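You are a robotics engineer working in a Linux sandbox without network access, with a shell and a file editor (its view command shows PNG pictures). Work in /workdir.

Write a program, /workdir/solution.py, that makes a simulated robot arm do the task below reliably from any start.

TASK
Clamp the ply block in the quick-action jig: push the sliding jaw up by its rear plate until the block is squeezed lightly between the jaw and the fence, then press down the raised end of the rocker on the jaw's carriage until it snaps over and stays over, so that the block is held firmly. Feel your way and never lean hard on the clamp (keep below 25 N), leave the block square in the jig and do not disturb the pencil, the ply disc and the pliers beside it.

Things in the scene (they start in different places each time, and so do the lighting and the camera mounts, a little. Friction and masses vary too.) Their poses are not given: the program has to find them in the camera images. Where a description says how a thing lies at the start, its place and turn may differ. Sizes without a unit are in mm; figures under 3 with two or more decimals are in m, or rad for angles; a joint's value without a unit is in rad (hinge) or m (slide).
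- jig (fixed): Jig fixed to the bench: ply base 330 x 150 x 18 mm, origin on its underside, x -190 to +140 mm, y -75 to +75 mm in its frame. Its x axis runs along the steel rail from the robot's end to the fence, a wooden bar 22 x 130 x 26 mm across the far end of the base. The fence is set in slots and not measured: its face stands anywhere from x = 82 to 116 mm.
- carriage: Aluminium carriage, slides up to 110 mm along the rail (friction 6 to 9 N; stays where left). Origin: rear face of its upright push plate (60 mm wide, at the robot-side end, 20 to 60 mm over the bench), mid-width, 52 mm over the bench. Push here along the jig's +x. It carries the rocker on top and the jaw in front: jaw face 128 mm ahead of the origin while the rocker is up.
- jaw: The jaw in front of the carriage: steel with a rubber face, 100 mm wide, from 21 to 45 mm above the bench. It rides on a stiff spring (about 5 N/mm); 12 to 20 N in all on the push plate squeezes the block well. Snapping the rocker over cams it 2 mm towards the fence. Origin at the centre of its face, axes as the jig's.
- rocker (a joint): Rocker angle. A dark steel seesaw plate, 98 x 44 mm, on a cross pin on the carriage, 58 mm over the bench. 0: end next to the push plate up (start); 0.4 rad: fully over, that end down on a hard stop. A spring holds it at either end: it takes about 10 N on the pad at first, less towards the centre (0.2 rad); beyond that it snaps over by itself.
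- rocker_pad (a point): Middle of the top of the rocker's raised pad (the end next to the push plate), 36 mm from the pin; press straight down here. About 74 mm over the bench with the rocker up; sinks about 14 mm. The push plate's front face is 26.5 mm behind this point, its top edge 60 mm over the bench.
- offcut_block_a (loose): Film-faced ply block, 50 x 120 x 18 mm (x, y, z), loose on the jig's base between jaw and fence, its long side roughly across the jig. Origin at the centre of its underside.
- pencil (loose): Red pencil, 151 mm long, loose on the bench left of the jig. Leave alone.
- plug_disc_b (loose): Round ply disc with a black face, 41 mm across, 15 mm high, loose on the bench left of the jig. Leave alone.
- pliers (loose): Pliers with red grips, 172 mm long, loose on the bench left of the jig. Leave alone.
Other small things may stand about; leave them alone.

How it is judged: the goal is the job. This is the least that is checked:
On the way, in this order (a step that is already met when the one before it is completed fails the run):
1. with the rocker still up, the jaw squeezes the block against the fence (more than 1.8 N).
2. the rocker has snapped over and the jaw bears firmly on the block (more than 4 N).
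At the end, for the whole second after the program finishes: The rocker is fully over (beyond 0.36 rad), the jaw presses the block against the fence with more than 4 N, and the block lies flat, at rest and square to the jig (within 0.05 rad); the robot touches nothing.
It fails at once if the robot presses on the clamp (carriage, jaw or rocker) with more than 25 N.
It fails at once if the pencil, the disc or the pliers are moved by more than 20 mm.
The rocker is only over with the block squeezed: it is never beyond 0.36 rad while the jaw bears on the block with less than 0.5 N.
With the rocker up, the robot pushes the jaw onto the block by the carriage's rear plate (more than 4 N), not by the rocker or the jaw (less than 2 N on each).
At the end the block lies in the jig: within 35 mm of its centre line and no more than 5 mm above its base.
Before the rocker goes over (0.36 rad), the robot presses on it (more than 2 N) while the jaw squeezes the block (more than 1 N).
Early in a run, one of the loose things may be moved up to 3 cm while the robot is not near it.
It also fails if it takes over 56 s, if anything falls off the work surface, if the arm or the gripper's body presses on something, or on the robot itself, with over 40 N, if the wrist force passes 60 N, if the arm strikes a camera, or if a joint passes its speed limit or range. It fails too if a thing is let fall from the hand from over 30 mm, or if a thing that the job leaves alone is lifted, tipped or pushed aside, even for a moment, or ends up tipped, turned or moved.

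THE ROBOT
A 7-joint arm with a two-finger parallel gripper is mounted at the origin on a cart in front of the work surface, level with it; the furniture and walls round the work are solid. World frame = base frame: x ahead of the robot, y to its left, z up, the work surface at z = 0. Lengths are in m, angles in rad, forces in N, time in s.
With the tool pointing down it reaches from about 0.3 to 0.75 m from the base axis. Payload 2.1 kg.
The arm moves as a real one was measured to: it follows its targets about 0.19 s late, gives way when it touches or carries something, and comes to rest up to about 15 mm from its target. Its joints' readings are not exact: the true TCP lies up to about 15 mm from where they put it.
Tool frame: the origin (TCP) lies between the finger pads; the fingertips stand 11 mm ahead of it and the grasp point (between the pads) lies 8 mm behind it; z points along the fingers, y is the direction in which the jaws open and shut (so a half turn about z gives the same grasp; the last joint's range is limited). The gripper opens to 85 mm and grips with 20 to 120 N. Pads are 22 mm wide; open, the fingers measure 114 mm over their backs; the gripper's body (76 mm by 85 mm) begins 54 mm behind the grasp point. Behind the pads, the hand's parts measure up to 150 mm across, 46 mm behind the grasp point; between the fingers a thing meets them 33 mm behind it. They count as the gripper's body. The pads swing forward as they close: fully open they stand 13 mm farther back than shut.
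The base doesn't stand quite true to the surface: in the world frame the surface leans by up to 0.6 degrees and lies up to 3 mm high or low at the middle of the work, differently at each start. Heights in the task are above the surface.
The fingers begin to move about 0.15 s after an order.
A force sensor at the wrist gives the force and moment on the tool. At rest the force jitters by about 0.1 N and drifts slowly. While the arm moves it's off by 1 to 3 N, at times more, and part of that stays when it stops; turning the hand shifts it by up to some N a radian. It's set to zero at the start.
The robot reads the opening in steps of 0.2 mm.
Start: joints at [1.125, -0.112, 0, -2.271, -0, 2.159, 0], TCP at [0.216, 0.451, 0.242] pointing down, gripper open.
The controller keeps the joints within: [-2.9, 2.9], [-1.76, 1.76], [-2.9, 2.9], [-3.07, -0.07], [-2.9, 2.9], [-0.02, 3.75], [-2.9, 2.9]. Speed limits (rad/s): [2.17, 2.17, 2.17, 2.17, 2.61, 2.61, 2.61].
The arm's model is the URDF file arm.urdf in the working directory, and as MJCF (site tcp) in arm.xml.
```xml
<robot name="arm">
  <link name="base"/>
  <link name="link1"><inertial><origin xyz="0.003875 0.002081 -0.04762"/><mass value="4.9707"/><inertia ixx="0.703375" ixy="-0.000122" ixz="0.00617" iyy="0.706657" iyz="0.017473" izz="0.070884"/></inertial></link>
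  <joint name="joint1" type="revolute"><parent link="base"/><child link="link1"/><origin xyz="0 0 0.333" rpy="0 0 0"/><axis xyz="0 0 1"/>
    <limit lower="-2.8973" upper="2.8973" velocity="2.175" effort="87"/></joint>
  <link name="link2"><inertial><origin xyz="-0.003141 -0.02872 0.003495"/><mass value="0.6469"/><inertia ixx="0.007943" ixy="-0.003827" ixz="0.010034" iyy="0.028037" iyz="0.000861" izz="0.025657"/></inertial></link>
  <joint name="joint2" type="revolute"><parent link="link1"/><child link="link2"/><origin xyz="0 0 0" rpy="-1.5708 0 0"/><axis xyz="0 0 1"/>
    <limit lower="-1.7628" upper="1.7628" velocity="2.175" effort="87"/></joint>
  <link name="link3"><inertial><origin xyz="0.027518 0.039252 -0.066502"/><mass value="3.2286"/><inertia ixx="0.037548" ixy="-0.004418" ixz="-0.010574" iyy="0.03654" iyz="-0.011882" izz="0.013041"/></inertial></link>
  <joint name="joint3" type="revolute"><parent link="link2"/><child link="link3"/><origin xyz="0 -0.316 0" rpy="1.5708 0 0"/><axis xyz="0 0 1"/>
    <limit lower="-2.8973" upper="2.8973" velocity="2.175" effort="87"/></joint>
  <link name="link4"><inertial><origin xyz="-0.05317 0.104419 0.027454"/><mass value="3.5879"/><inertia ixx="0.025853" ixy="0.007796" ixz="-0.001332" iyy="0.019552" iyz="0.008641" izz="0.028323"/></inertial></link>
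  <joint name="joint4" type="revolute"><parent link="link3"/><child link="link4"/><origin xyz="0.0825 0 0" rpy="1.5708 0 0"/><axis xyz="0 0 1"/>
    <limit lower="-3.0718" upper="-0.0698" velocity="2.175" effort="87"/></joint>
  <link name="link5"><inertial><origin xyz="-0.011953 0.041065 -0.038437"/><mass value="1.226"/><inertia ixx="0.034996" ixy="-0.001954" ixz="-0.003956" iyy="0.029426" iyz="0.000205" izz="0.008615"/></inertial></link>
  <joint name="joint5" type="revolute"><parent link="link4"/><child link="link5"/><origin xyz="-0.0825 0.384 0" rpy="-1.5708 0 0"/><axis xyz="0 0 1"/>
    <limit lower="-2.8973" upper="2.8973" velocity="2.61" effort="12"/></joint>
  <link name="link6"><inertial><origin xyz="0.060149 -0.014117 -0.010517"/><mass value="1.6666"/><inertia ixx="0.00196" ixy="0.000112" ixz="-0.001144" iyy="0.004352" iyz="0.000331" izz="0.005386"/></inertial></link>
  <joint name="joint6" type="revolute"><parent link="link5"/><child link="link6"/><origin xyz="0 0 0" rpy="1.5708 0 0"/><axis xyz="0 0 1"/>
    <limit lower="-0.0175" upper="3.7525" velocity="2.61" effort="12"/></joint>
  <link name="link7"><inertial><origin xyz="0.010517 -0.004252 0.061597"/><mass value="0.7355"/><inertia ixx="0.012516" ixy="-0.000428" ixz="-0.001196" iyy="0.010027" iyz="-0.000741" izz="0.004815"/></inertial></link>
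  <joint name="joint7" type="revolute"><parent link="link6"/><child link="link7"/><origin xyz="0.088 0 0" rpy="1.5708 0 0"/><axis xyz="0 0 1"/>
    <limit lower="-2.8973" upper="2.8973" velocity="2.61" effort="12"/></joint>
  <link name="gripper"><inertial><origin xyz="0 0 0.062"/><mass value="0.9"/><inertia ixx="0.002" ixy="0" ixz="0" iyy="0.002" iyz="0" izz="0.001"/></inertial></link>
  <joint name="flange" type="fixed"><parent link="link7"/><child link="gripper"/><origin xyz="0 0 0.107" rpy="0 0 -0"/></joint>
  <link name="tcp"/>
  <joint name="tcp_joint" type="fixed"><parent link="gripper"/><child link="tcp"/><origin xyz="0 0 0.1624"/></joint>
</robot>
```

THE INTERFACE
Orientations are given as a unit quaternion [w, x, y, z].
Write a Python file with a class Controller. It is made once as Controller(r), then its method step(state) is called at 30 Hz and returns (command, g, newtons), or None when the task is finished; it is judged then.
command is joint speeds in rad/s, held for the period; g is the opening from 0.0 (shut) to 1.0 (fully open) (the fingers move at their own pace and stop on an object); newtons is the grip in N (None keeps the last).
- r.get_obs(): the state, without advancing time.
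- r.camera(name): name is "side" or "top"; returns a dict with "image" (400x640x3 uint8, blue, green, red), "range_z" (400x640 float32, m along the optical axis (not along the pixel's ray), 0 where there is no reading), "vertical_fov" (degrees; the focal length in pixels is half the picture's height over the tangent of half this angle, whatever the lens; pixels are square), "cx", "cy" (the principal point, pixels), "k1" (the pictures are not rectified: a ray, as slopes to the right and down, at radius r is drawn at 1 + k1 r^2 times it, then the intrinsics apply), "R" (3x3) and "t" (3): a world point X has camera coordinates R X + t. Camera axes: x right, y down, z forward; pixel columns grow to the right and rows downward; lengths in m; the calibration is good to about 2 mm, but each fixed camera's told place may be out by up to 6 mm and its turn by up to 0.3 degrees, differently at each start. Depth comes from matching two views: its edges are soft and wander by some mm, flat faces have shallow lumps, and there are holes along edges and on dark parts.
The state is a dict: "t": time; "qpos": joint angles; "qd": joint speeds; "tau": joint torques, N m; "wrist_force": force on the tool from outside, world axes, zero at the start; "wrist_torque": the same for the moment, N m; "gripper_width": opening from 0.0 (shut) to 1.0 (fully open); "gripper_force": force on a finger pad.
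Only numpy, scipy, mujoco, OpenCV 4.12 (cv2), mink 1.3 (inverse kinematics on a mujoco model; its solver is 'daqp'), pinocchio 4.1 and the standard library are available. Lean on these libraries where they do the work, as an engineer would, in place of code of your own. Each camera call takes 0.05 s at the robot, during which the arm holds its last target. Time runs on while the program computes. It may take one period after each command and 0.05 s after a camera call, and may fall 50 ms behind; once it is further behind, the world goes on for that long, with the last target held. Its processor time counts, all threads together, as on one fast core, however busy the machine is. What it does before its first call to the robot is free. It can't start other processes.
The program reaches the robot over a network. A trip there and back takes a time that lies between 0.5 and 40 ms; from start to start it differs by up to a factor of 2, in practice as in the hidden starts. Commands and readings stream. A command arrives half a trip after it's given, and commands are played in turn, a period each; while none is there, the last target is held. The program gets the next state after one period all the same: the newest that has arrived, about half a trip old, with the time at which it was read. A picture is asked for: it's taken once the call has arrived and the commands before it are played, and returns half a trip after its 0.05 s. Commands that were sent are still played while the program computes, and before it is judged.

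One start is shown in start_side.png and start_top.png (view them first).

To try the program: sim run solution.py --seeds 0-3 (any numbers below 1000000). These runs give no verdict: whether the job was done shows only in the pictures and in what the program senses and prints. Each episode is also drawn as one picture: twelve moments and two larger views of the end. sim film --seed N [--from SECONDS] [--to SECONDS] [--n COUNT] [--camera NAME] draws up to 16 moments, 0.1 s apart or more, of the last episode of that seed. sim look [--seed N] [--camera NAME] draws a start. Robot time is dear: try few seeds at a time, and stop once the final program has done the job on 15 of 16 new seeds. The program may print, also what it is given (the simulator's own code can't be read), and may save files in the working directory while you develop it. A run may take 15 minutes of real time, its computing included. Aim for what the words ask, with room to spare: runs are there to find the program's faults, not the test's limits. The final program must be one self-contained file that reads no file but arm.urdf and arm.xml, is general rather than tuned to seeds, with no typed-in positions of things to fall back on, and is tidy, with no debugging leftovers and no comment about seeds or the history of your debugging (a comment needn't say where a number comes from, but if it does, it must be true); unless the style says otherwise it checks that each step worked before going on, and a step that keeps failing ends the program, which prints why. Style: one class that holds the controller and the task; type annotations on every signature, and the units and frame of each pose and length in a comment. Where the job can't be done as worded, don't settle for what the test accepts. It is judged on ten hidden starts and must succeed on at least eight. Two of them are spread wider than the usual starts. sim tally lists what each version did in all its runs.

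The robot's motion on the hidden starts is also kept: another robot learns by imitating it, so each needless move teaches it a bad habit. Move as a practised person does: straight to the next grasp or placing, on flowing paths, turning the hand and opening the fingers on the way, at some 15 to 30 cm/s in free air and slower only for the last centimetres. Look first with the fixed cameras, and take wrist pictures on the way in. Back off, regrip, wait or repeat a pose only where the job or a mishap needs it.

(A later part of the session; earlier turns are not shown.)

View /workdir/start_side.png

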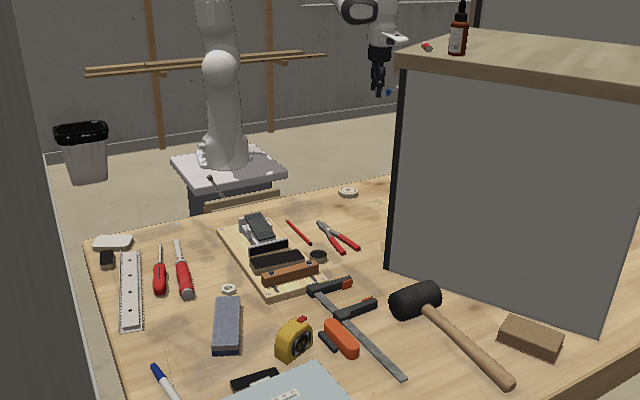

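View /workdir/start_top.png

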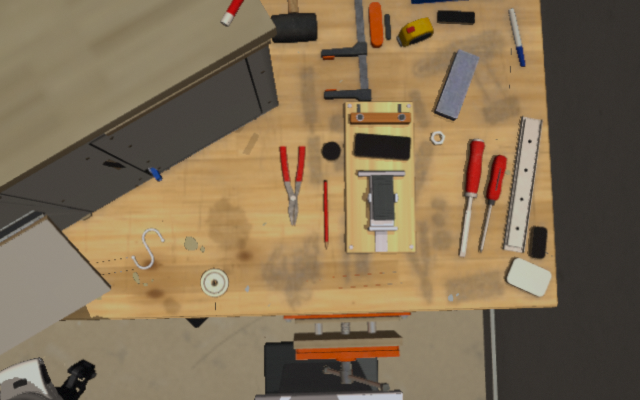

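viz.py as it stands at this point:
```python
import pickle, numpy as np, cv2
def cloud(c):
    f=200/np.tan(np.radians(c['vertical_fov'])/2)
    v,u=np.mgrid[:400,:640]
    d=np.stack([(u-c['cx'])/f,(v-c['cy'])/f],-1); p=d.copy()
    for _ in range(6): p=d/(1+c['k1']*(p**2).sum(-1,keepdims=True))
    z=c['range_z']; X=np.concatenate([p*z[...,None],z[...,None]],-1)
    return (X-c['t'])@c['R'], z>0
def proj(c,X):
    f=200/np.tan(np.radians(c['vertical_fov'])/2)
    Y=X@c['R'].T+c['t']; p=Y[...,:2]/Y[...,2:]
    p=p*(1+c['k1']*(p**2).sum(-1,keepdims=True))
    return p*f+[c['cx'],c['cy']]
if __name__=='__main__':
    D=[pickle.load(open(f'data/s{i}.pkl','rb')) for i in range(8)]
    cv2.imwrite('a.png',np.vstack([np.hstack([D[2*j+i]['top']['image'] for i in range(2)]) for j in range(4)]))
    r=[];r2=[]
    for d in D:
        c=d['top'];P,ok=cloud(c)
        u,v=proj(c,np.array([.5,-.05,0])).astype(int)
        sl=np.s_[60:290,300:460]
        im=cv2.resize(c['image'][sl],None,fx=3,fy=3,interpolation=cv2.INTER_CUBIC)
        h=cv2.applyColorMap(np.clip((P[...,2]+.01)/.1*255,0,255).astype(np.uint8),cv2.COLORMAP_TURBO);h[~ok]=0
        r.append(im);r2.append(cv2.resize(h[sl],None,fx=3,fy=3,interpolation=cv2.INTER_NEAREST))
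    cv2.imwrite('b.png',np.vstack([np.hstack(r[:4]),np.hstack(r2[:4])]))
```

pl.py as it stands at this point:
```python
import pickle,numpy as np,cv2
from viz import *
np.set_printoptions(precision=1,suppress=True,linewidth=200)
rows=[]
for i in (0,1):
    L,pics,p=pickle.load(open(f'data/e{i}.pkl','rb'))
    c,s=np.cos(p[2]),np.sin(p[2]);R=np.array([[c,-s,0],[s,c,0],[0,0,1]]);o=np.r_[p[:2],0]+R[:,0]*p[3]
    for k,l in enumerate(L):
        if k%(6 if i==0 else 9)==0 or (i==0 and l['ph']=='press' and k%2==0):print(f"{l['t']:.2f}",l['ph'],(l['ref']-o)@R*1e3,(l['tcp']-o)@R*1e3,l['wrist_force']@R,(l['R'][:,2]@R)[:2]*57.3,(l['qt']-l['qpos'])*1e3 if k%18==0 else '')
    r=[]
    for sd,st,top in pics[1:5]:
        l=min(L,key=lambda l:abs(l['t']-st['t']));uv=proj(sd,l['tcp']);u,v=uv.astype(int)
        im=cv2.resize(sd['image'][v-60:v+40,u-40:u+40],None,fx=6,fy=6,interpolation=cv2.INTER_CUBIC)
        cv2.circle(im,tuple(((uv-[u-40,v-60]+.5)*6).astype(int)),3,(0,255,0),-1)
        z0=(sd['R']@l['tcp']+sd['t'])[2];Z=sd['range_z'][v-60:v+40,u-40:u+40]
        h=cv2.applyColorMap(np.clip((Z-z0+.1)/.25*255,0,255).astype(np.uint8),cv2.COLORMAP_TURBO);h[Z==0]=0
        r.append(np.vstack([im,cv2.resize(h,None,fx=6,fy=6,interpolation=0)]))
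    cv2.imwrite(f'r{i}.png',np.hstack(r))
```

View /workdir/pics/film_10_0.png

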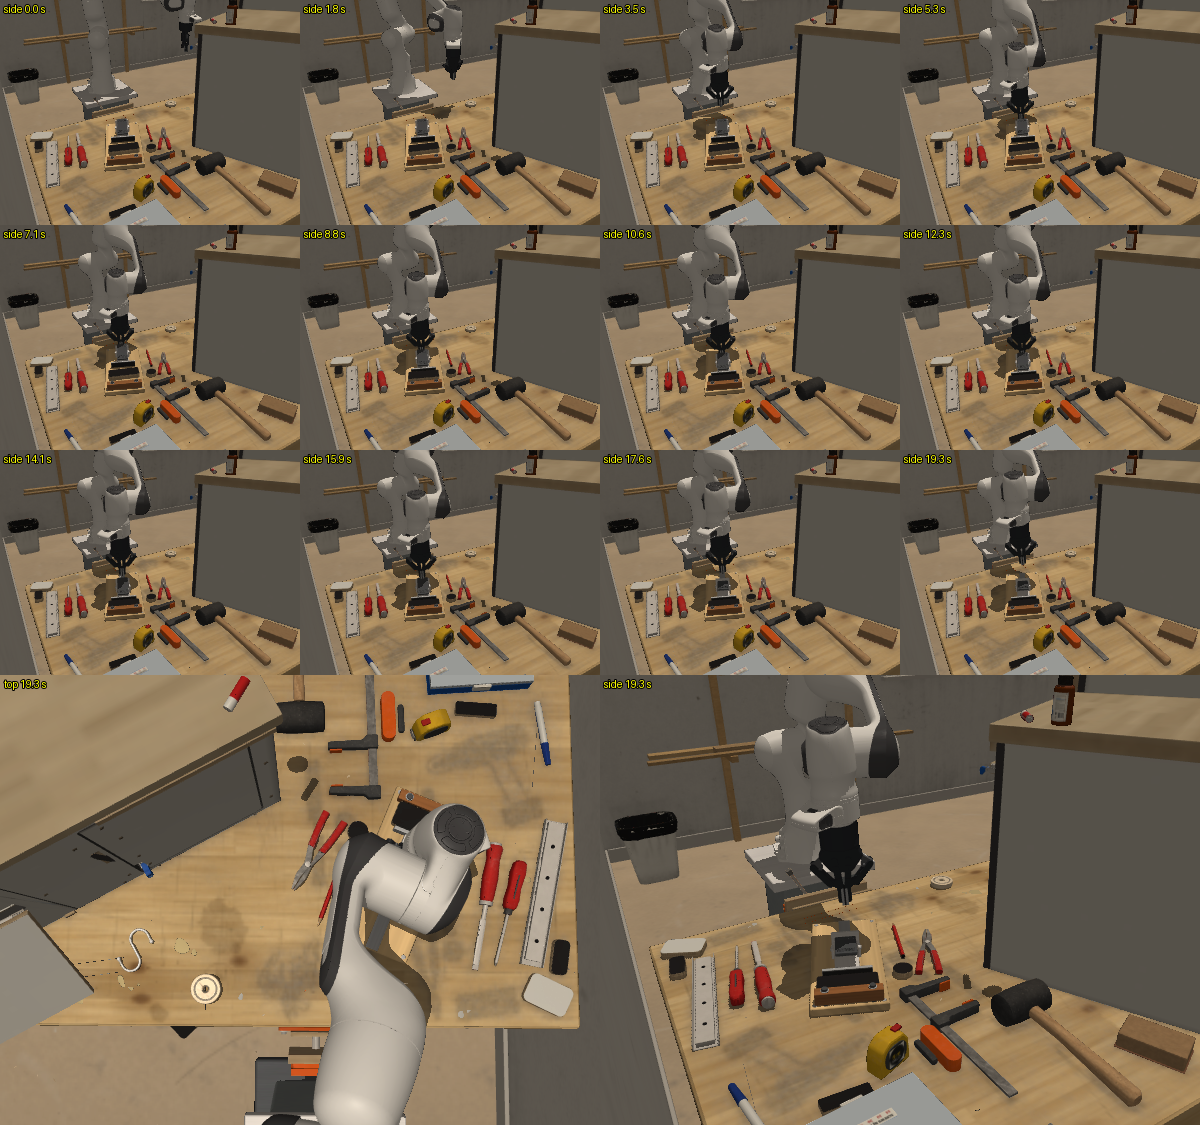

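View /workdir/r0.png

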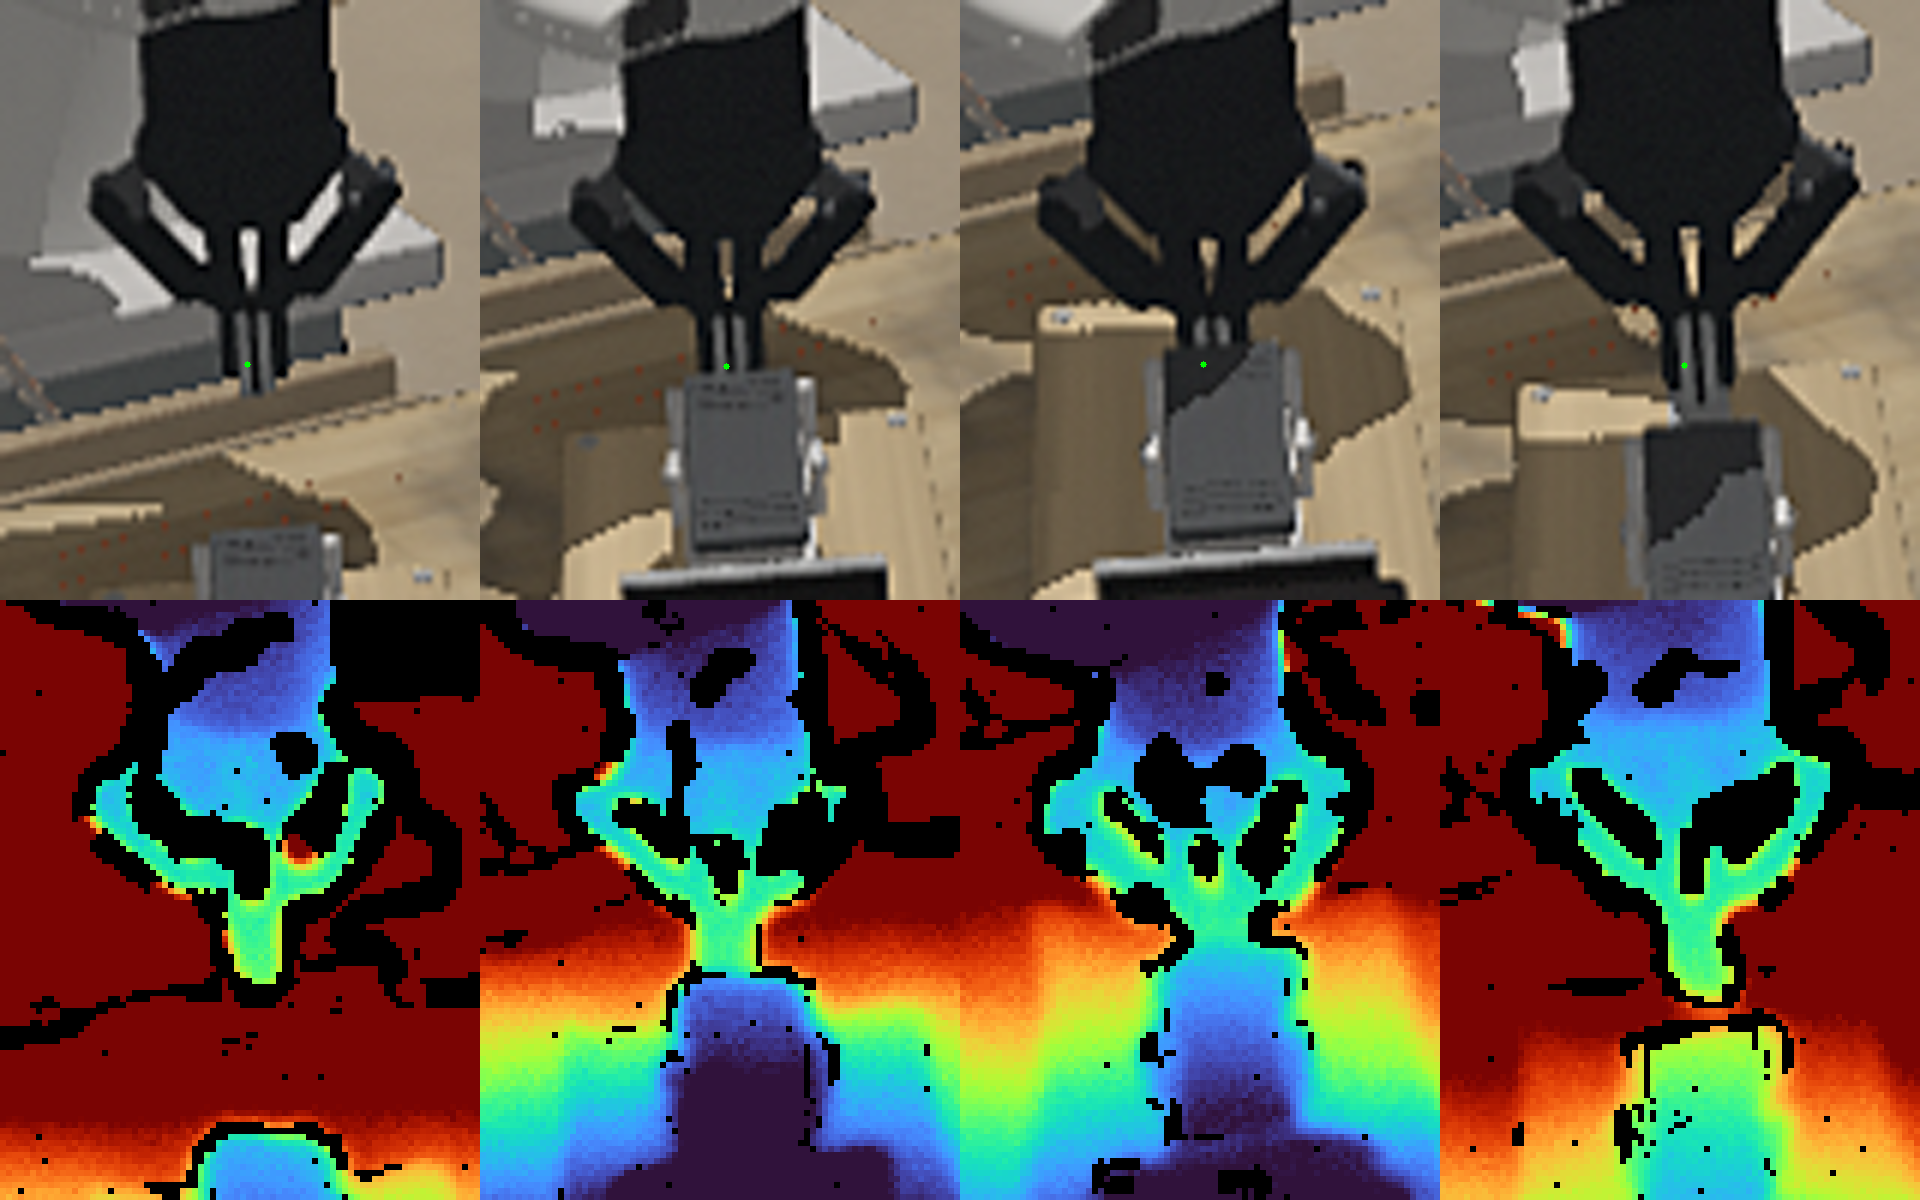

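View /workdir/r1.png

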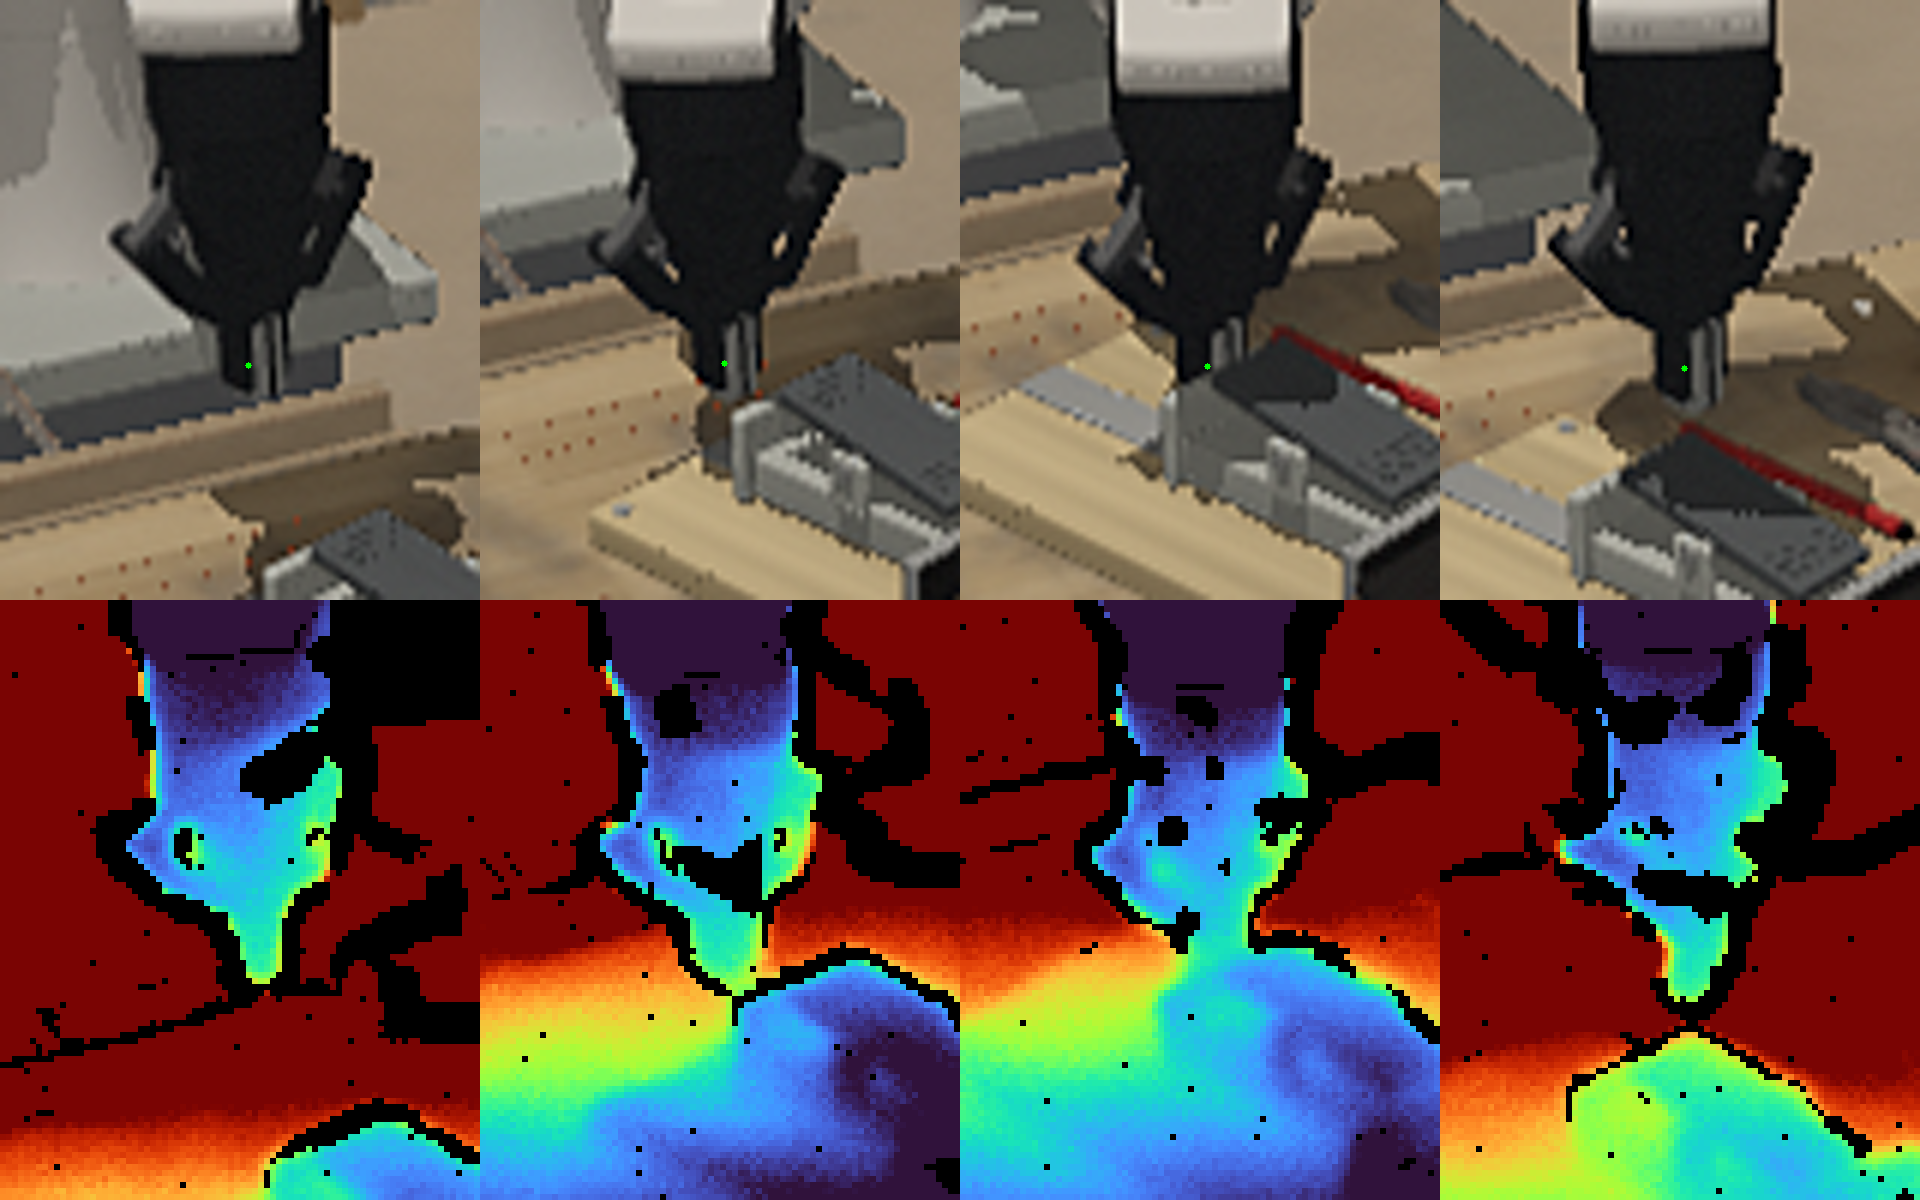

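```bash
cd /workdir; cat > solution.py <<'E'
"""Clamp the ply block in the quick-action jig.

The top camera finds the jig, its carriage and its fence. The shut fingers then push the
carriage up by its rear plate, hop on to the rocker and press it over, both by feel.

Units are m, rad, N and s. Frames:
  world  the robot's base frame.
  work   the jig's axes (x along the rail to the fence, z up), with the origin on the bench
         under the middle of the push plate's rear face, where the camera saw it at the start.
"""
from collections import deque
from typing import Any, Generator, Optional

import cv2
import mink
import mujoco
import numpy as np
from scipy.interpolate import BSpline
from scipy.optimize import least_squares
from scipy.spatial.transform import Rotation
from scipy.special import expit

Steps = Generator[None, None, Any]  # a part of the task; yields once per control period

DT = 1 / 30                   # s, control period
LAG_PERIODS = 6               # periods by which the arm trails its target

# The jig: m, along the jig's x axis.
FENCE_RANGE = (0.082, 0.116)  # the fence's face, from the jig's origin
PLATE_RANGE = (-0.19, -0.07)  # where to look for the push plate, from the jig's origin
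JAW_AHEAD = 0.128             # the jaw's face, from the push plate's rear face
PAD_AHEAD = 0.032             # the rocker's pad, from the push plate's rear face
BLOCK_WIDTH = 0.050

# The hand: m, TCP in the work frame unless said otherwise.
FINGER_HALF_WIDTH = 0.011     # from the TCP to the fingers' leading edge, along the tool's x
PUSH_Z = 0.051                # fingertips half way up the push plate
PAD_Z = 0.088                 # fingertips on the raised rocker
CLEAR_Z = 0.115               # fingertips clear of the raised rocker
POSE_DOUBT = 0.025            # how far the camera and the joint readings may disagree
TRAVEL_TOLERANCE = 0.007      # on the carriage's travel, felt against seen
GIVE_DEPTH = 0.0025           # sunk below the first touch: the rocker has begun to give
OVER_DEPTH = 0.010            # sunk below the first touch: the rocker is past its centre

# Forces on the tool: N.
TOUCH_FORCE = 3.5
SQUEEZE_FORCE = 15.0
STOP_FORCE = 5.0              # tells that the rocker lies on its hard stop
FORCE_LIMIT = 20.0
BUMP_FORCE = 12.0             # not expected in free air

TRIES = 3


class Controller:
    """Runs the task as a generator that moves a TCP goal, and makes the arm follow that goal."""

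    def __init__(self, r: Any) -> None:
        cv2.setNumThreads(1)
        self.robot = r
        model = mujoco.MjModel.from_xml_path("arm.xml")
        self.commanded = mink.Configuration(model)
        self.measured = mink.Configuration(model)
        self.reach = mink.FrameTask("tcp", "site", position_cost=1.0, orientation_cost=1.0)
        self.posture = mink.PostureTask(model, cost=0.01)
        self.limits = [mink.ConfigurationLimit(model),
                       mink.VelocityLimit(model, {f"joint{i}": 1.5 for i in range(1, 8)})]

        self.state: dict[str, Any] = {}
        self.origin = np.zeros(3)   # m, origin of the work frame in the world
        self.axes = np.eye(3)       # axes of the work frame in the world, as columns
        self.travel = 0.0           # m, along work x, until the jaw has the block at the fence
        self.goal = np.zeros(3)     # m, work frame: where the TCP should be
        self.yaw = 0.0              # rad, work frame: the tool's x about z, fingers down
        self.trim = np.zeros(3)     # m, work frame: added to the goal against joint friction
        self.past_goals: deque[np.ndarray] = deque(maxlen=LAG_PERIODS + 1)  # m, work frame
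        self.readings: deque[np.ndarray] = deque(maxlen=20)                 # N, world axes
        self.force_zero = np.zeros(3)                                       # N, world axes
        self.steps = self._task()

    def step(self, state: dict[str, Any]) -> Optional[tuple[np.ndarray, float, float]]:
        """Return joint speeds (rad/s), the opening (shut) and the grip (N), or None at the end."""
        self.state = state
        self.measured.update(np.asarray(state["qpos"]))
        self.readings.append(np.asarray(state["wrist_force"]))
        try:
            next(self.steps)
        except StopIteration:
            return None
        self.past_goals.append(self.goal.copy())
        turn = self.axes @ Rotation.from_euler("xz", [np.pi, self.yaw]).as_matrix()
        self.reach.set_target(mink.SE3.from_rotation_and_translation(
            mink.SO3.from_matrix(turn), self.origin + self.axes @ (self.goal + self.trim)))
        speeds = mink.solve_ik(self.commanded, [self.reach, self.posture], DT, "daqp",
                               damping=1e-6, limits=self.limits)
        self.commanded.integrate_inplace(speeds, DT)
        return speeds, 0.0, 40.0

    # The task

    def _task(self) -> Steps:
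        """Look, squeeze, snap the rocker over and lift away; say why if a step keeps failing."""
        if not any(self._find_jig() for _ in range(TRIES)):
            print("Stopped: the top camera does not show the jig.")
            return
        try:
            yield from self._approach()
            plate_x = yield from self._squeeze_block()
            yield from self._snap_rocker(plate_x)
            print("Done: the block is squeezed and the rocker lies on its stop.")
        except RuntimeError as reason:
            print(f"Stopped: {reason}.")
        yield from self._withdraw()

    def _approach(self) -> Steps:
        """Swing from the start down behind the push plate, and arrive moving towards it."""
        self.commanded.update(self.measured.q)
        self.posture.set_target(self.measured.q)
        self.goal = self._tcp()
        tool_x = self.axes.T @ self._tcp_pose().rotation().as_matrix()[:, 0]
        self.yaw = float(np.arctan2(tool_x[1], tool_x[0]))
        behind = -FINGER_HALF_WIDTH - POSE_DOUBT  # m, work x
        above = np.array([behind - 0.01, 0.0, 0.15])  # m, work frame
        yield from self._glide([(self.goal + above) / 2 + [0.0, 0.0, 0.01], above,
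                                [behind - 0.01, 0.0, PUSH_Z], [behind + 0.005, 0.0, PUSH_Z]],
                               speed=0.30, end_speed=0.04)

    def _squeeze_block(self) -> Steps:
        """Push the jaw on to the block. Return where the push plate ends up (m, work x)."""
        self._zero_force()
        touch_x = yield from self._feel_for_plate()
        end_x = touch_x + self.travel  # m, work x of the TCP with the block lying square
        for _ in range(TRIES):
            yield from self._push(end_x)
            x = self._tcp()[0]
            if x > end_x - TRAVEL_TOLERANCE:
                return x + FINGER_HALF_WIDTH
            while self.goal[0] > x - 0.005:  # unload, so that a wedged block can settle
                self.goal[0] -= 0.06 * DT
                yield
            yield from self._wait(0.3)
        raise RuntimeError(f"the carriage jams {1000 * (end_x - x):.0f} mm short")

    def _feel_for_plate(self) -> Steps:
        """Advance until the fingers meet the push plate. Return the TCP's work x there (m)."""
        while True:
            force = self._force()
            if force[2] > max(TOUCH_FORCE, -force[0]):  # the fingertips are on the rail
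                self.goal[2] += 0.03 * DT
                if self.goal[2] > PUSH_Z + POSE_DOUBT:
                    raise RuntimeError("something lies under the fingers behind the push plate")
            elif -force[0] > TOUCH_FORCE:
                return self._tcp()[0]
            elif self._tcp()[0] > POSE_DOUBT - FINGER_HALF_WIDTH:
                raise RuntimeError("the push plate is not where it was seen")
            else:
                self.goal[0] += 0.045 * DT
                self._update_trim([0, 1, 1])
            yield

    def _push(self, end_x: float) -> Steps:
        """Slide the carriage until the squeeze holds, slowing near end_x (m, TCP, work x)."""
        recent: deque[float] = deque([0.0] * 4, maxlen=4)  # N, along the rail
        deadline = self.state["t"] + 8.0
        while np.mean(recent) < SQUEEZE_FORCE - 0.5:
            force, left = self._force(), end_x - self._tcp()[0]
            if left < -2 * TRAVEL_TOLERANCE:
                raise RuntimeError("the jaw finds no block before the fence")
            if self.state["t"] > deadline:
                raise RuntimeError("the squeeze does not build up")
            recent.append(-force[0])
            if np.linalg.norm(force) > FORCE_LIMIT:
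                speed = -0.02
            else:
                speed = min(np.interp(left, [0.012, 0.030], [0.025, 0.07]),
                            np.interp(np.mean(recent), [10.0, SQUEEZE_FORCE], [0.07, 0.005]))
            self.goal[0] += speed * DT
            # The arm's give drags the fingers down the plate; ease that drag off.
            self.goal[2] += np.clip(0.001 * (force[2] - 2.0), 0.0, 0.005) * DT
            yield

    def _snap_rocker(self, plate_x: float) -> Steps:
        """Hop from the push plate (rear face at work x plate_x, m) to the pad and press it over."""
        back, pad = plate_x - FINGER_HALF_WIDTH - 0.012, plate_x + PAD_AHEAD  # m, work x
        z = self.goal[2]
        yield from self._glide([[back + 0.004, 0.0, z]], speed=0.15, end_speed=0.08, free=False)
        path = [[back, 0.0, z + 0.005], [back, 0.0, CLEAR_Z + 0.008],
                [pad, 0.0, CLEAR_Z + 0.012], [pad, 0.0, CLEAR_Z - 0.005]]  # m, work frame
        yield from self._glide(path, speed=0.18, end_speed=0.035, start_speed=0.08, free=False)
        self._zero_force()
        top = yield from self._feel_for_pad()
        for _ in range(TRIES):
            if (yield from self._press(top)):
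                return
            yield from self._glide([[pad, 0.0, top + 0.005]], speed=0.08, free=False)
            yield from self._wait(0.3)
        raise RuntimeError("the rocker does not snap over")

    def _feel_for_pad(self) -> Steps:
        """Sink until the fingertips meet the rocker. Return the TCP's work z there (m)."""
        while self._force()[2] < TOUCH_FORCE:
            if self._tcp()[2] < PAD_Z - POSE_DOUBT:
                raise RuntimeError("the rocker's pad is not where it should be")
            self.goal[2] -= 0.035 * DT
            self._update_trim([1, 1, 0])
            yield
        return self._tcp()[2]

    def _press(self, top: float) -> Steps:
        """Press from the touch at top (m, TCP, work z). Return whether the rocker met its stop.

        The arm winds up like a spring against the rocker. It is unwound as soon as the rocker
        gives, or the fingers would strike the hard stop after the snap.
        """
        eased = False
        deadline = self.state["t"] + 6.0
        while self.state["t"] < deadline:
            force, depth = self._force(), top - self._tcp()[2]
            if depth > OVER_DEPTH and force[2] > STOP_FORCE:
                return True
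            if np.linalg.norm(force) > FORCE_LIMIT - 2.0 or depth > 2.5 * OVER_DEPTH:
                break
            if depth > GIVE_DEPTH and not eased:
                unwound = top - OVER_DEPTH - 0.002 - self.trim[2]  # m, work z
                self.goal[2] = max(self.goal[2], min(unwound, self.goal[2] + 0.1 * DT))
                eased = self.goal[2] >= unwound
            else:
                self.goal[2] -= (0.018 if eased else np.interp(force[2], [4, 8], [0.03, 0.012])) * DT
            yield
        return False

    def _withdraw(self) -> Steps:
        """Lift the hand clear of the clamp and let it come to rest."""
        here = self._tcp()
        yield from self._glide([here - self.trim, [*here[:2], max(here[2], CLEAR_Z) + 0.02]],
                               speed=0.2, free=False)
        yield from self._wait(0.3)

    # Motion and touch

    def _glide(self, points: list, speed: float, end_speed: float = 0.0,
               start_speed: float = 0.0, free: bool = True) -> Steps:
        """Move the goal along a spline with these control points (m, work frame; speeds in m/s).

        The hand turns square to the jig on the way. A free move starts out of contact: it is
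        trimmed, and a bump ends it.
        """
        control = np.vstack([self.goal, *points])
        degree = min(3, len(control) - 1)
        knots = np.pad(np.linspace(0, 1, len(control) - degree + 1), degree, mode="edge")
        path = BSpline(knots, control, degree)(np.linspace(0, 1, 200))
        gaps = np.maximum(np.linalg.norm(np.diff(path, axis=0), axis=1), 1e-9)
        arc = np.r_[0.0, np.cumsum(gaps)]
        speeds = np.minimum(speed, np.sqrt(np.minimum(
            start_speed ** 2 + 2 * 0.6 * arc,                # speeding up at 0.6 m/s^2
            end_speed ** 2 + 2 * 0.3 * (arc[-1] - arc))))    # slowing down at 0.3 m/s^2
        times = np.r_[0.0, np.cumsum(2 * gaps / (speeds[1:] + speeds[:-1]))]
        start_yaw = self.yaw
        for t in np.linspace(0, times[-1], int(np.ceil(times[-1] / DT)) + 1)[1:]:
            if free and np.linalg.norm(self._force()) > BUMP_FORCE:
                raise RuntimeError("the hand bumped into something")
            self.goal = np.array([np.interp(t, times, column) for column in path.T])
            self.yaw = start_yaw * (1 + np.cos(np.pi * min(1.0, 1.2 * t / times[-1]))) / 2
            if free and np.linalg.norm(self.goal - path[-1]) < 0.06:
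                self._update_trim([1, 1, 1])
            yield

    def _wait(self, seconds: float) -> Steps:
        """Hold the goal."""
        for _ in range(round(seconds / DT)):
            yield

    def _update_trim(self, mask: list[int]) -> None:
        """Integrate the tracking error along those work axes that the mask selects."""
        error = self.past_goals[0] - self._tcp()  # m, work frame
        self.trim = np.clip(self.trim + 2.5 * DT * error * mask, -0.015, 0.015)

    def _tcp_pose(self) -> mink.SE3:
        """The TCP's pose by the joint readings (m, world)."""
        return self.measured.get_transform_frame_to_world("tcp", "site")

    def _tcp(self) -> np.ndarray:
        """The TCP's position by the joint readings (m, work frame)."""
        return self.axes.T @ (self._tcp_pose().translation() - self.origin)

    def _force(self) -> np.ndarray:
        """The force on the tool (N, work axes)."""
        return self.axes.T @ (self.readings[-1] - self.force_zero)

    def _zero_force(self) -> None:
        """Take the latest readings, made in free air, as zero."""
        self.force_zero = np.median(self.readings, axis=0)

    # Vision

    def _find_jig(self) -> bool:
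        """Set the work frame and the carriage's travel from a top picture; False if in doubt."""
        xy, height = self._height_map(self.robot.camera("top"))
        pose = self._match_jig(xy, height)  # x, y (m) and yaw (rad) of the jig in the world
        local = self._to_jig(xy, pose)
        near = (np.abs(local[:, 0] + 0.025) < 0.19) & (np.abs(local[:, 1]) < 0.1)
        if near.sum() < 5000:
            return False
        xy, height = xy[near], height[near]

        def misfit(p: np.ndarray, blur: float) -> np.ndarray:
            """Height errors (m) for p: the jig's pose as above, plate and fence (m, jig x)."""
            return self._jig_height(self._to_jig(xy, p), p[3], p[4], blur) - height

        plate = min(np.arange(*PLATE_RANGE, 0.01), key=lambda x: np.abs(
            misfit(np.r_[pose, x, np.mean(FENCE_RANGE)], 0.005)).sum())
        p = np.r_[pose, plate, np.mean(FENCE_RANGE)]
        for blur in (0.005, 0.002):
            fit = least_squares(misfit, p, args=(blur,), loss="cauchy", f_scale=0.005,
                                ftol=1e-4, max_nfev=15)
            p = fit.x
        plate, fence = p[3:]
        self.axes = Rotation.from_euler("z", p[2]).as_matrix()
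        self.origin = np.r_[p[:2], 0.0] + plate * self.axes[:, 0]
        self.travel = fence - BLOCK_WIDTH - JAW_AHEAD - plate
        return bool(np.median(np.abs(fit.fun)) < 0.005 and 0.0 < self.travel < 0.115
                    and FENCE_RANGE[0] - 0.01 < fence < FENCE_RANGE[1] + 0.01)

    @staticmethod
    def _height_map(shot: dict[str, Any]) -> tuple[np.ndarray, np.ndarray]:
        """Points within the arm's reach: their xy (m, world) and height over the bench (m)."""
        depth = shot["range_z"]
        focal = depth.shape[0] / 2 / np.tan(np.radians(shot["vertical_fov"]) / 2)
        lens = np.array([[focal, 0, shot["cx"]], [0, focal, shot["cy"]], [0, 0, 1]])
        rows, columns = np.nonzero(depth)
        rays = cv2.undistortPoints(np.c_[columns, rows].astype(float)[:, None], lens,
                                   np.array([shot["k1"], 0, 0, 0]))[:, 0]
        points = (np.c_[rays, np.ones(len(rays))] * depth[rows, columns, None] - shot["t"]) @ shot["R"]
        points = points[(np.abs(points[:, 0] - 0.6) < 0.35) & (np.abs(points[:, 1]) < 0.5)
                        & (np.abs(points[:, 2] - 0.04) < 0.08)]
        design = np.c_[points[:, :2], np.ones(len(points))]
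        height = points[:, 2] - np.median(points[:, 2])
        for band in (0.012, 0.008, 0.005, 0.005):
            bench = np.flatnonzero(np.abs(height) < band)[::7]
            height = points[:, 2] - design @ np.linalg.lstsq(design[bench], points[bench, 2], rcond=None)[0]
        return points[:, :2], height

    @classmethod
    def _match_jig(cls, xy: np.ndarray, height: np.ndarray) -> np.ndarray:
        """Rough pose of the jig in the world (x, y in m, yaw in rad), by template matching."""
        cell, half = 0.006, 38  # m per cell; the template's half size in cells
        corner = xy.min(axis=0)  # m, world
        cells = tuple(np.rint((xy - corner) / cell).astype(int).T)
        total, count = np.zeros((2, cells[0].max() + 1, cells[1].max() + 1), np.float32)
        np.add.at(total, cells, np.clip(height, 0.0, 0.09).astype(np.float32))
        np.add.at(count, cells, np.float32(1))
        grid = np.pad(total / np.maximum(count, 1), half)
        offsets = np.moveaxis(np.mgrid[-half:half + 1, -half:half + 1], 0, -1) * cell
        matches = []
        for yaw in np.radians(np.arange(-75, 76, 6)):
            local = cls._to_jig(offsets, np.array([0.0, 0.0, yaw]))
            template = cls._jig_height(local, np.mean(PLATE_RANGE), np.mean(FENCE_RANGE), 0.004)
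            mask = (np.abs(local[..., 0] + 0.025) < 0.18) & (np.abs(local[..., 1]) < 0.095)
            cost = cv2.matchTemplate(grid, template.astype(np.float32), cv2.TM_SQDIFF,
                                     mask=mask.astype(np.float32)) / mask.sum()
            best = np.array(np.unravel_index(cost.argmin(), cost.shape))
            matches.append((cost.min(), *(corner + cell * best), yaw))
        return np.array(min(matches)[1:])

    @staticmethod
    def _to_jig(xy: np.ndarray, pose: np.ndarray) -> np.ndarray:
        """World xy (m) in the frame of a jig at pose (x, y in m, yaw in rad, world)."""
        cos, sin = np.cos(pose[2]), np.sin(pose[2])
        return (xy - pose[:2]) @ np.array([[cos, -sin], [sin, cos]])

    @staticmethod
    def _jig_height(local: np.ndarray, plate: float, fence: float, blur: float) -> np.ndarray:
        """Height over the bench (m) of the empty jig at xy (m, jig frame), edges blurred (m).

        plate and fence are the jig x (m) of the push plate's rear face and of the fence's face.
        """
        x, y = local[..., 0], np.abs(local[..., 1])

        def box(rear: float, front: float, half_width: float) -> np.ndarray:
            """1 inside and 0 outside a rectangle about the centre line (m, jig frame)."""
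            return expit((x - rear) / blur) * expit((front - x) / blur) * expit((half_width - y) / blur)

        return (0.018 * box(-0.19, 0.14, 0.075)                                       # base
                + 0.026 * box(fence, fence + 0.022, 0.065)                            # fence
                + 0.040 * box(plate, plate + 0.007, 0.030)                            # push plate
                + 0.027 * box(plate + 0.007, plate + 0.118, 0.026)                    # carriage
                + (0.036 - 0.2 * (x - plate)) * box(plate + 0.02, plate + 0.118, 0.022)  # rocker
                + 0.027 * box(plate + 0.118, plate + JAW_AHEAD, 0.050))               # jaw
E
cat > off.py <<'E'
import pickle,time,numpy as np,solution
for i in range(8):
    d=pickle.load(open(f'data/s{i}.pkl','rb'))
    for k in('top','top2'):
        class R: camera=lambda s,n:d[k]
        c=solution.Controller(R());t=time.process_time();ok=c._find_jig()
        print(i,ok,(c.origin*1e3).round(1),np.arctan2(c.axes[1,0],c.axes[0,0]).round(3),round(c.travel*1e3,1),round(time.process_time()-t,2))
E
OMP_NUM_THREADS=1 python3 off.py
cat > mkdev.sh <<'E'
sed 's/^class Controller/class Base/' solution.py > dev.py
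cat >> dev.py <<'F'
import pickle
class Controller(Base):
    def __init__(s,r):
        super().__init__(r);s.log=[];s.shots=[];cam=r.camera
    def step(s,st):
        o=super().step(st)
        g=s.steps;n=[]
        while g is not None and g.gi_frame is not None: n.append(g.gi_code.co_name);g=g.gi_yieldfrom
        s.log.append(dict(t=st['t'],ph='/'.join(n[1:]),goal=s.goal.copy(),trim=s.trim.copy(),tcp=s._tcp(),f=s._force(),z=s.force_zero.copy()))
        if o is None:
            k=f'{s.origin[0]*1e3:.0f}_{s.origin[1]*1e3:.0f}';print(k)
            pickle.dump((s.log,s.origin,s.axes,s.travel,s.robot.camera('side')),open(f'/workdir/data/L{k}.pkl','wb'))
        return o
F
E
cat > show.py <<'E'
import pickle,sys,numpy as np
np.set_printoptions(precision=1,suppress=True,linewidth=200)
L,o,A,tr,_=pickle.load(open(f'data/L{sys.argv[1]}.pkl','rb'));print(tr)
for k,l in enumerate(L):
    if k%(2 if 'press' in l['ph'] else 9 if l['t']<2.6 else 3)==0:print(f"{l['t']:.2f}",l['ph'][-14:],l['goal']*1e3,l['tcp']*1e3,l['trim']*1e3,l['f'])
E
```

```text
0 True [ 520.1 -108.4    0. ] -0.386 78.4 0.79
0 True [ 519.3 -107.8    0. ] -0.388 78.0 0.8
1 True [500.  -67.4   0. ] 0.352 65.2 1.01
1 True [500.5 -67.9   0. ] 0.355 63.3 1.1
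2 True [524.  -89.2   0. ] -0.309 66.2 1.13
2 True [524.9 -88.8   0. ] -0.31 64.8 0.92
3 True [ 474.6 -143.2    0. ] 0.077 61.3 0.88
3 True [ 474.  -142.8    0. ] 0.069 60.3 1.0
4 True [524.7 -29.6   0. ] -0.339 69.1 0.8
4 True [524.5 -30.4   0. ] -0.334 68.8 0.97
5 True [445.1 -52.9   0. ] -0.174 46.4 0.95
5 True [444.7 -52.9   0. ] -0.174 49.1 0.9
6 True [ 495.3 -184.9    0. ] -0.099 91.0 0.88
6 False [ 492.9 -185.6    0. ] -0.1 2.2 1.21
7 True [501.9  10.6   0. ] -0.219 61.5 0.88
7 True [503.2  10.7   0. ] -0.219 61.3 1.04
```

```bash
cd /workdir; python3 - <<'E'
s=open('solution.py').read()
a=s.index("        plate = min(np.arange");b=s.index("    @staticmethod\n    def _height_map")
s=s[:a]+'''        p = np.r_[pose, np.mean(PLATE_RANGE), np.mean(FENCE_RANGE)]
        for index, span in ((3, PLATE_RANGE), (4, FENCE_RANGE)):
            trials = np.tile(p, (12, 1))
            trials[:, index] = np.linspace(*span, len(trials))
            p = min(trials, key=lambda trial: np.abs(misfit(trial, 0.003)).sum())
        leeway = np.array([0.03, 0.03, 0.15, 0.02, 0.015])
        fit = least_squares(misfit, p, args=(0.002,), bounds=(p - leeway, p + leeway),
                            x_scale=leeway, loss="soft_l1", f_scale=0.003, ftol=1e-4, max_nfev=15)
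        plate, fence = fit.x[3:]
        self.axes = Rotation.from_euler("z", fit.x[2]).as_matrix()
        self.origin = np.r_[fit.x[:2], 0.0] + plate * self.axes[:, 0]
        self.travel = fence - BLOCK_WIDTH - JAW_AHEAD - plate
        return bool(np.median(np.abs(fit.fun)) < 0.005 and not fit.active_mask.any()
                    and 0.0 < self.travel < 0.115)

'''+s[b:]
s=s.replace("np.mean(PLATE_RANGE), np.mean(FENCE_RANGE), 0.004","np.mean(PLATE_RANGE), np.mean(FENCE_RANGE), 0.004").replace("PLATE_RANGE = (-0.19, -0.07) ","PLATE_RANGE = (-0.19, -0.09) ")
s=s.replace("cell, half = 0.006, 38","cell, half = 0.008, 28")
open('solution.py','w').write(s)
E
OMP_NUM_THREADS=1 python3 off.py; OMP_NUM_THREADS=1 python3 -m cProfile -s tottime off.py | sed -n 17,35p
```

```text
0 True [ 520.1 -108.6    0. ] -0.386 78.2 0.68
0 True [ 519.2 -108.1    0. ] -0.386 78.0 0.69
1 True [500.2 -67.2   0. ] 0.351 65.0 0.67
1 True [500.5 -67.9   0. ] 0.354 63.2 0.65
2 True [523.9 -89.1   0. ] -0.308 66.2 0.65
2 True [524.7 -88.8   0. ] -0.31 64.8 0.63
3 True [ 474.5 -143.3    0. ] 0.076 61.2 0.61
3 True [ 474.  -142.9    0. ] 0.069 60.3 0.6
4 True [524.8 -29.6   0. ] -0.339 69.0 0.55
4 True [524.7 -30.5   0. ] -0.334 68.8 0.57
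5 True [445.  -52.9   0. ] -0.173 46.5 0.55
5 True [444.7 -52.8   0. ] -0.173 49.1 0.58
6 True [ 495.2 -185.5    0. ] -0.096 91.0 0.67
6 True [ 493.  -186.7    0. ] -0.09 92.8 0.51
7 True [501.9  10.5   0. ] -0.218 61.5 0.57
7 True [503.2  10.6   0. ] -0.219 61.2 0.52
         700688 function calls (682812 primitive calls) in 10.486 seconds

   Ordered by: internal time

   ncalls  tottime  percall  cumtime  percall filename:lineno(function)
     7680    4.796    0.001    4.796    0.001 solution.py:380(box)
      416    1.422    0.003    1.422    0.003 {matchTemplate}
       16    0.626    0.039    1.493    0.093 solution.py:325(_height_map)
       16    0.440    0.028    0.440    0.028 {undistortPoints}
     1296    0.323    0.000    0.334    0.000 solution.py:366(_to_jig)
     1280    0.229    0.000    5.025    0.004 solution.py:372(_jig_height)
       80    0.182    0.002    0.184    0.002 _index_tricks_impl.py:344(__getitem__)
       16    0.155    0.010    2.447    0.153 solution.py:344(_match_jig)
     3120    0.138    0.000    0.138    0.000 {method 'reduce' of 'numpy.ufunc' objects}
      589    0.107    0.000    0.107    0.000 {built-in method marshal.loads}
     1872    0.100    0.000    0.100    0.000 {method 'astype' of 'numpy.ndarray' objects}
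       32    0.094    0.003    0.094    0.003 {method 'at' of 'numpy.ufunc' objects}
  106/103    0.089    0.001    0.096    0.001 {built-in method _imp.create_dynamic}
   106/87    0.083    0.001    0.148    0.002 {built-in method _imp.exec_dynamic}
```

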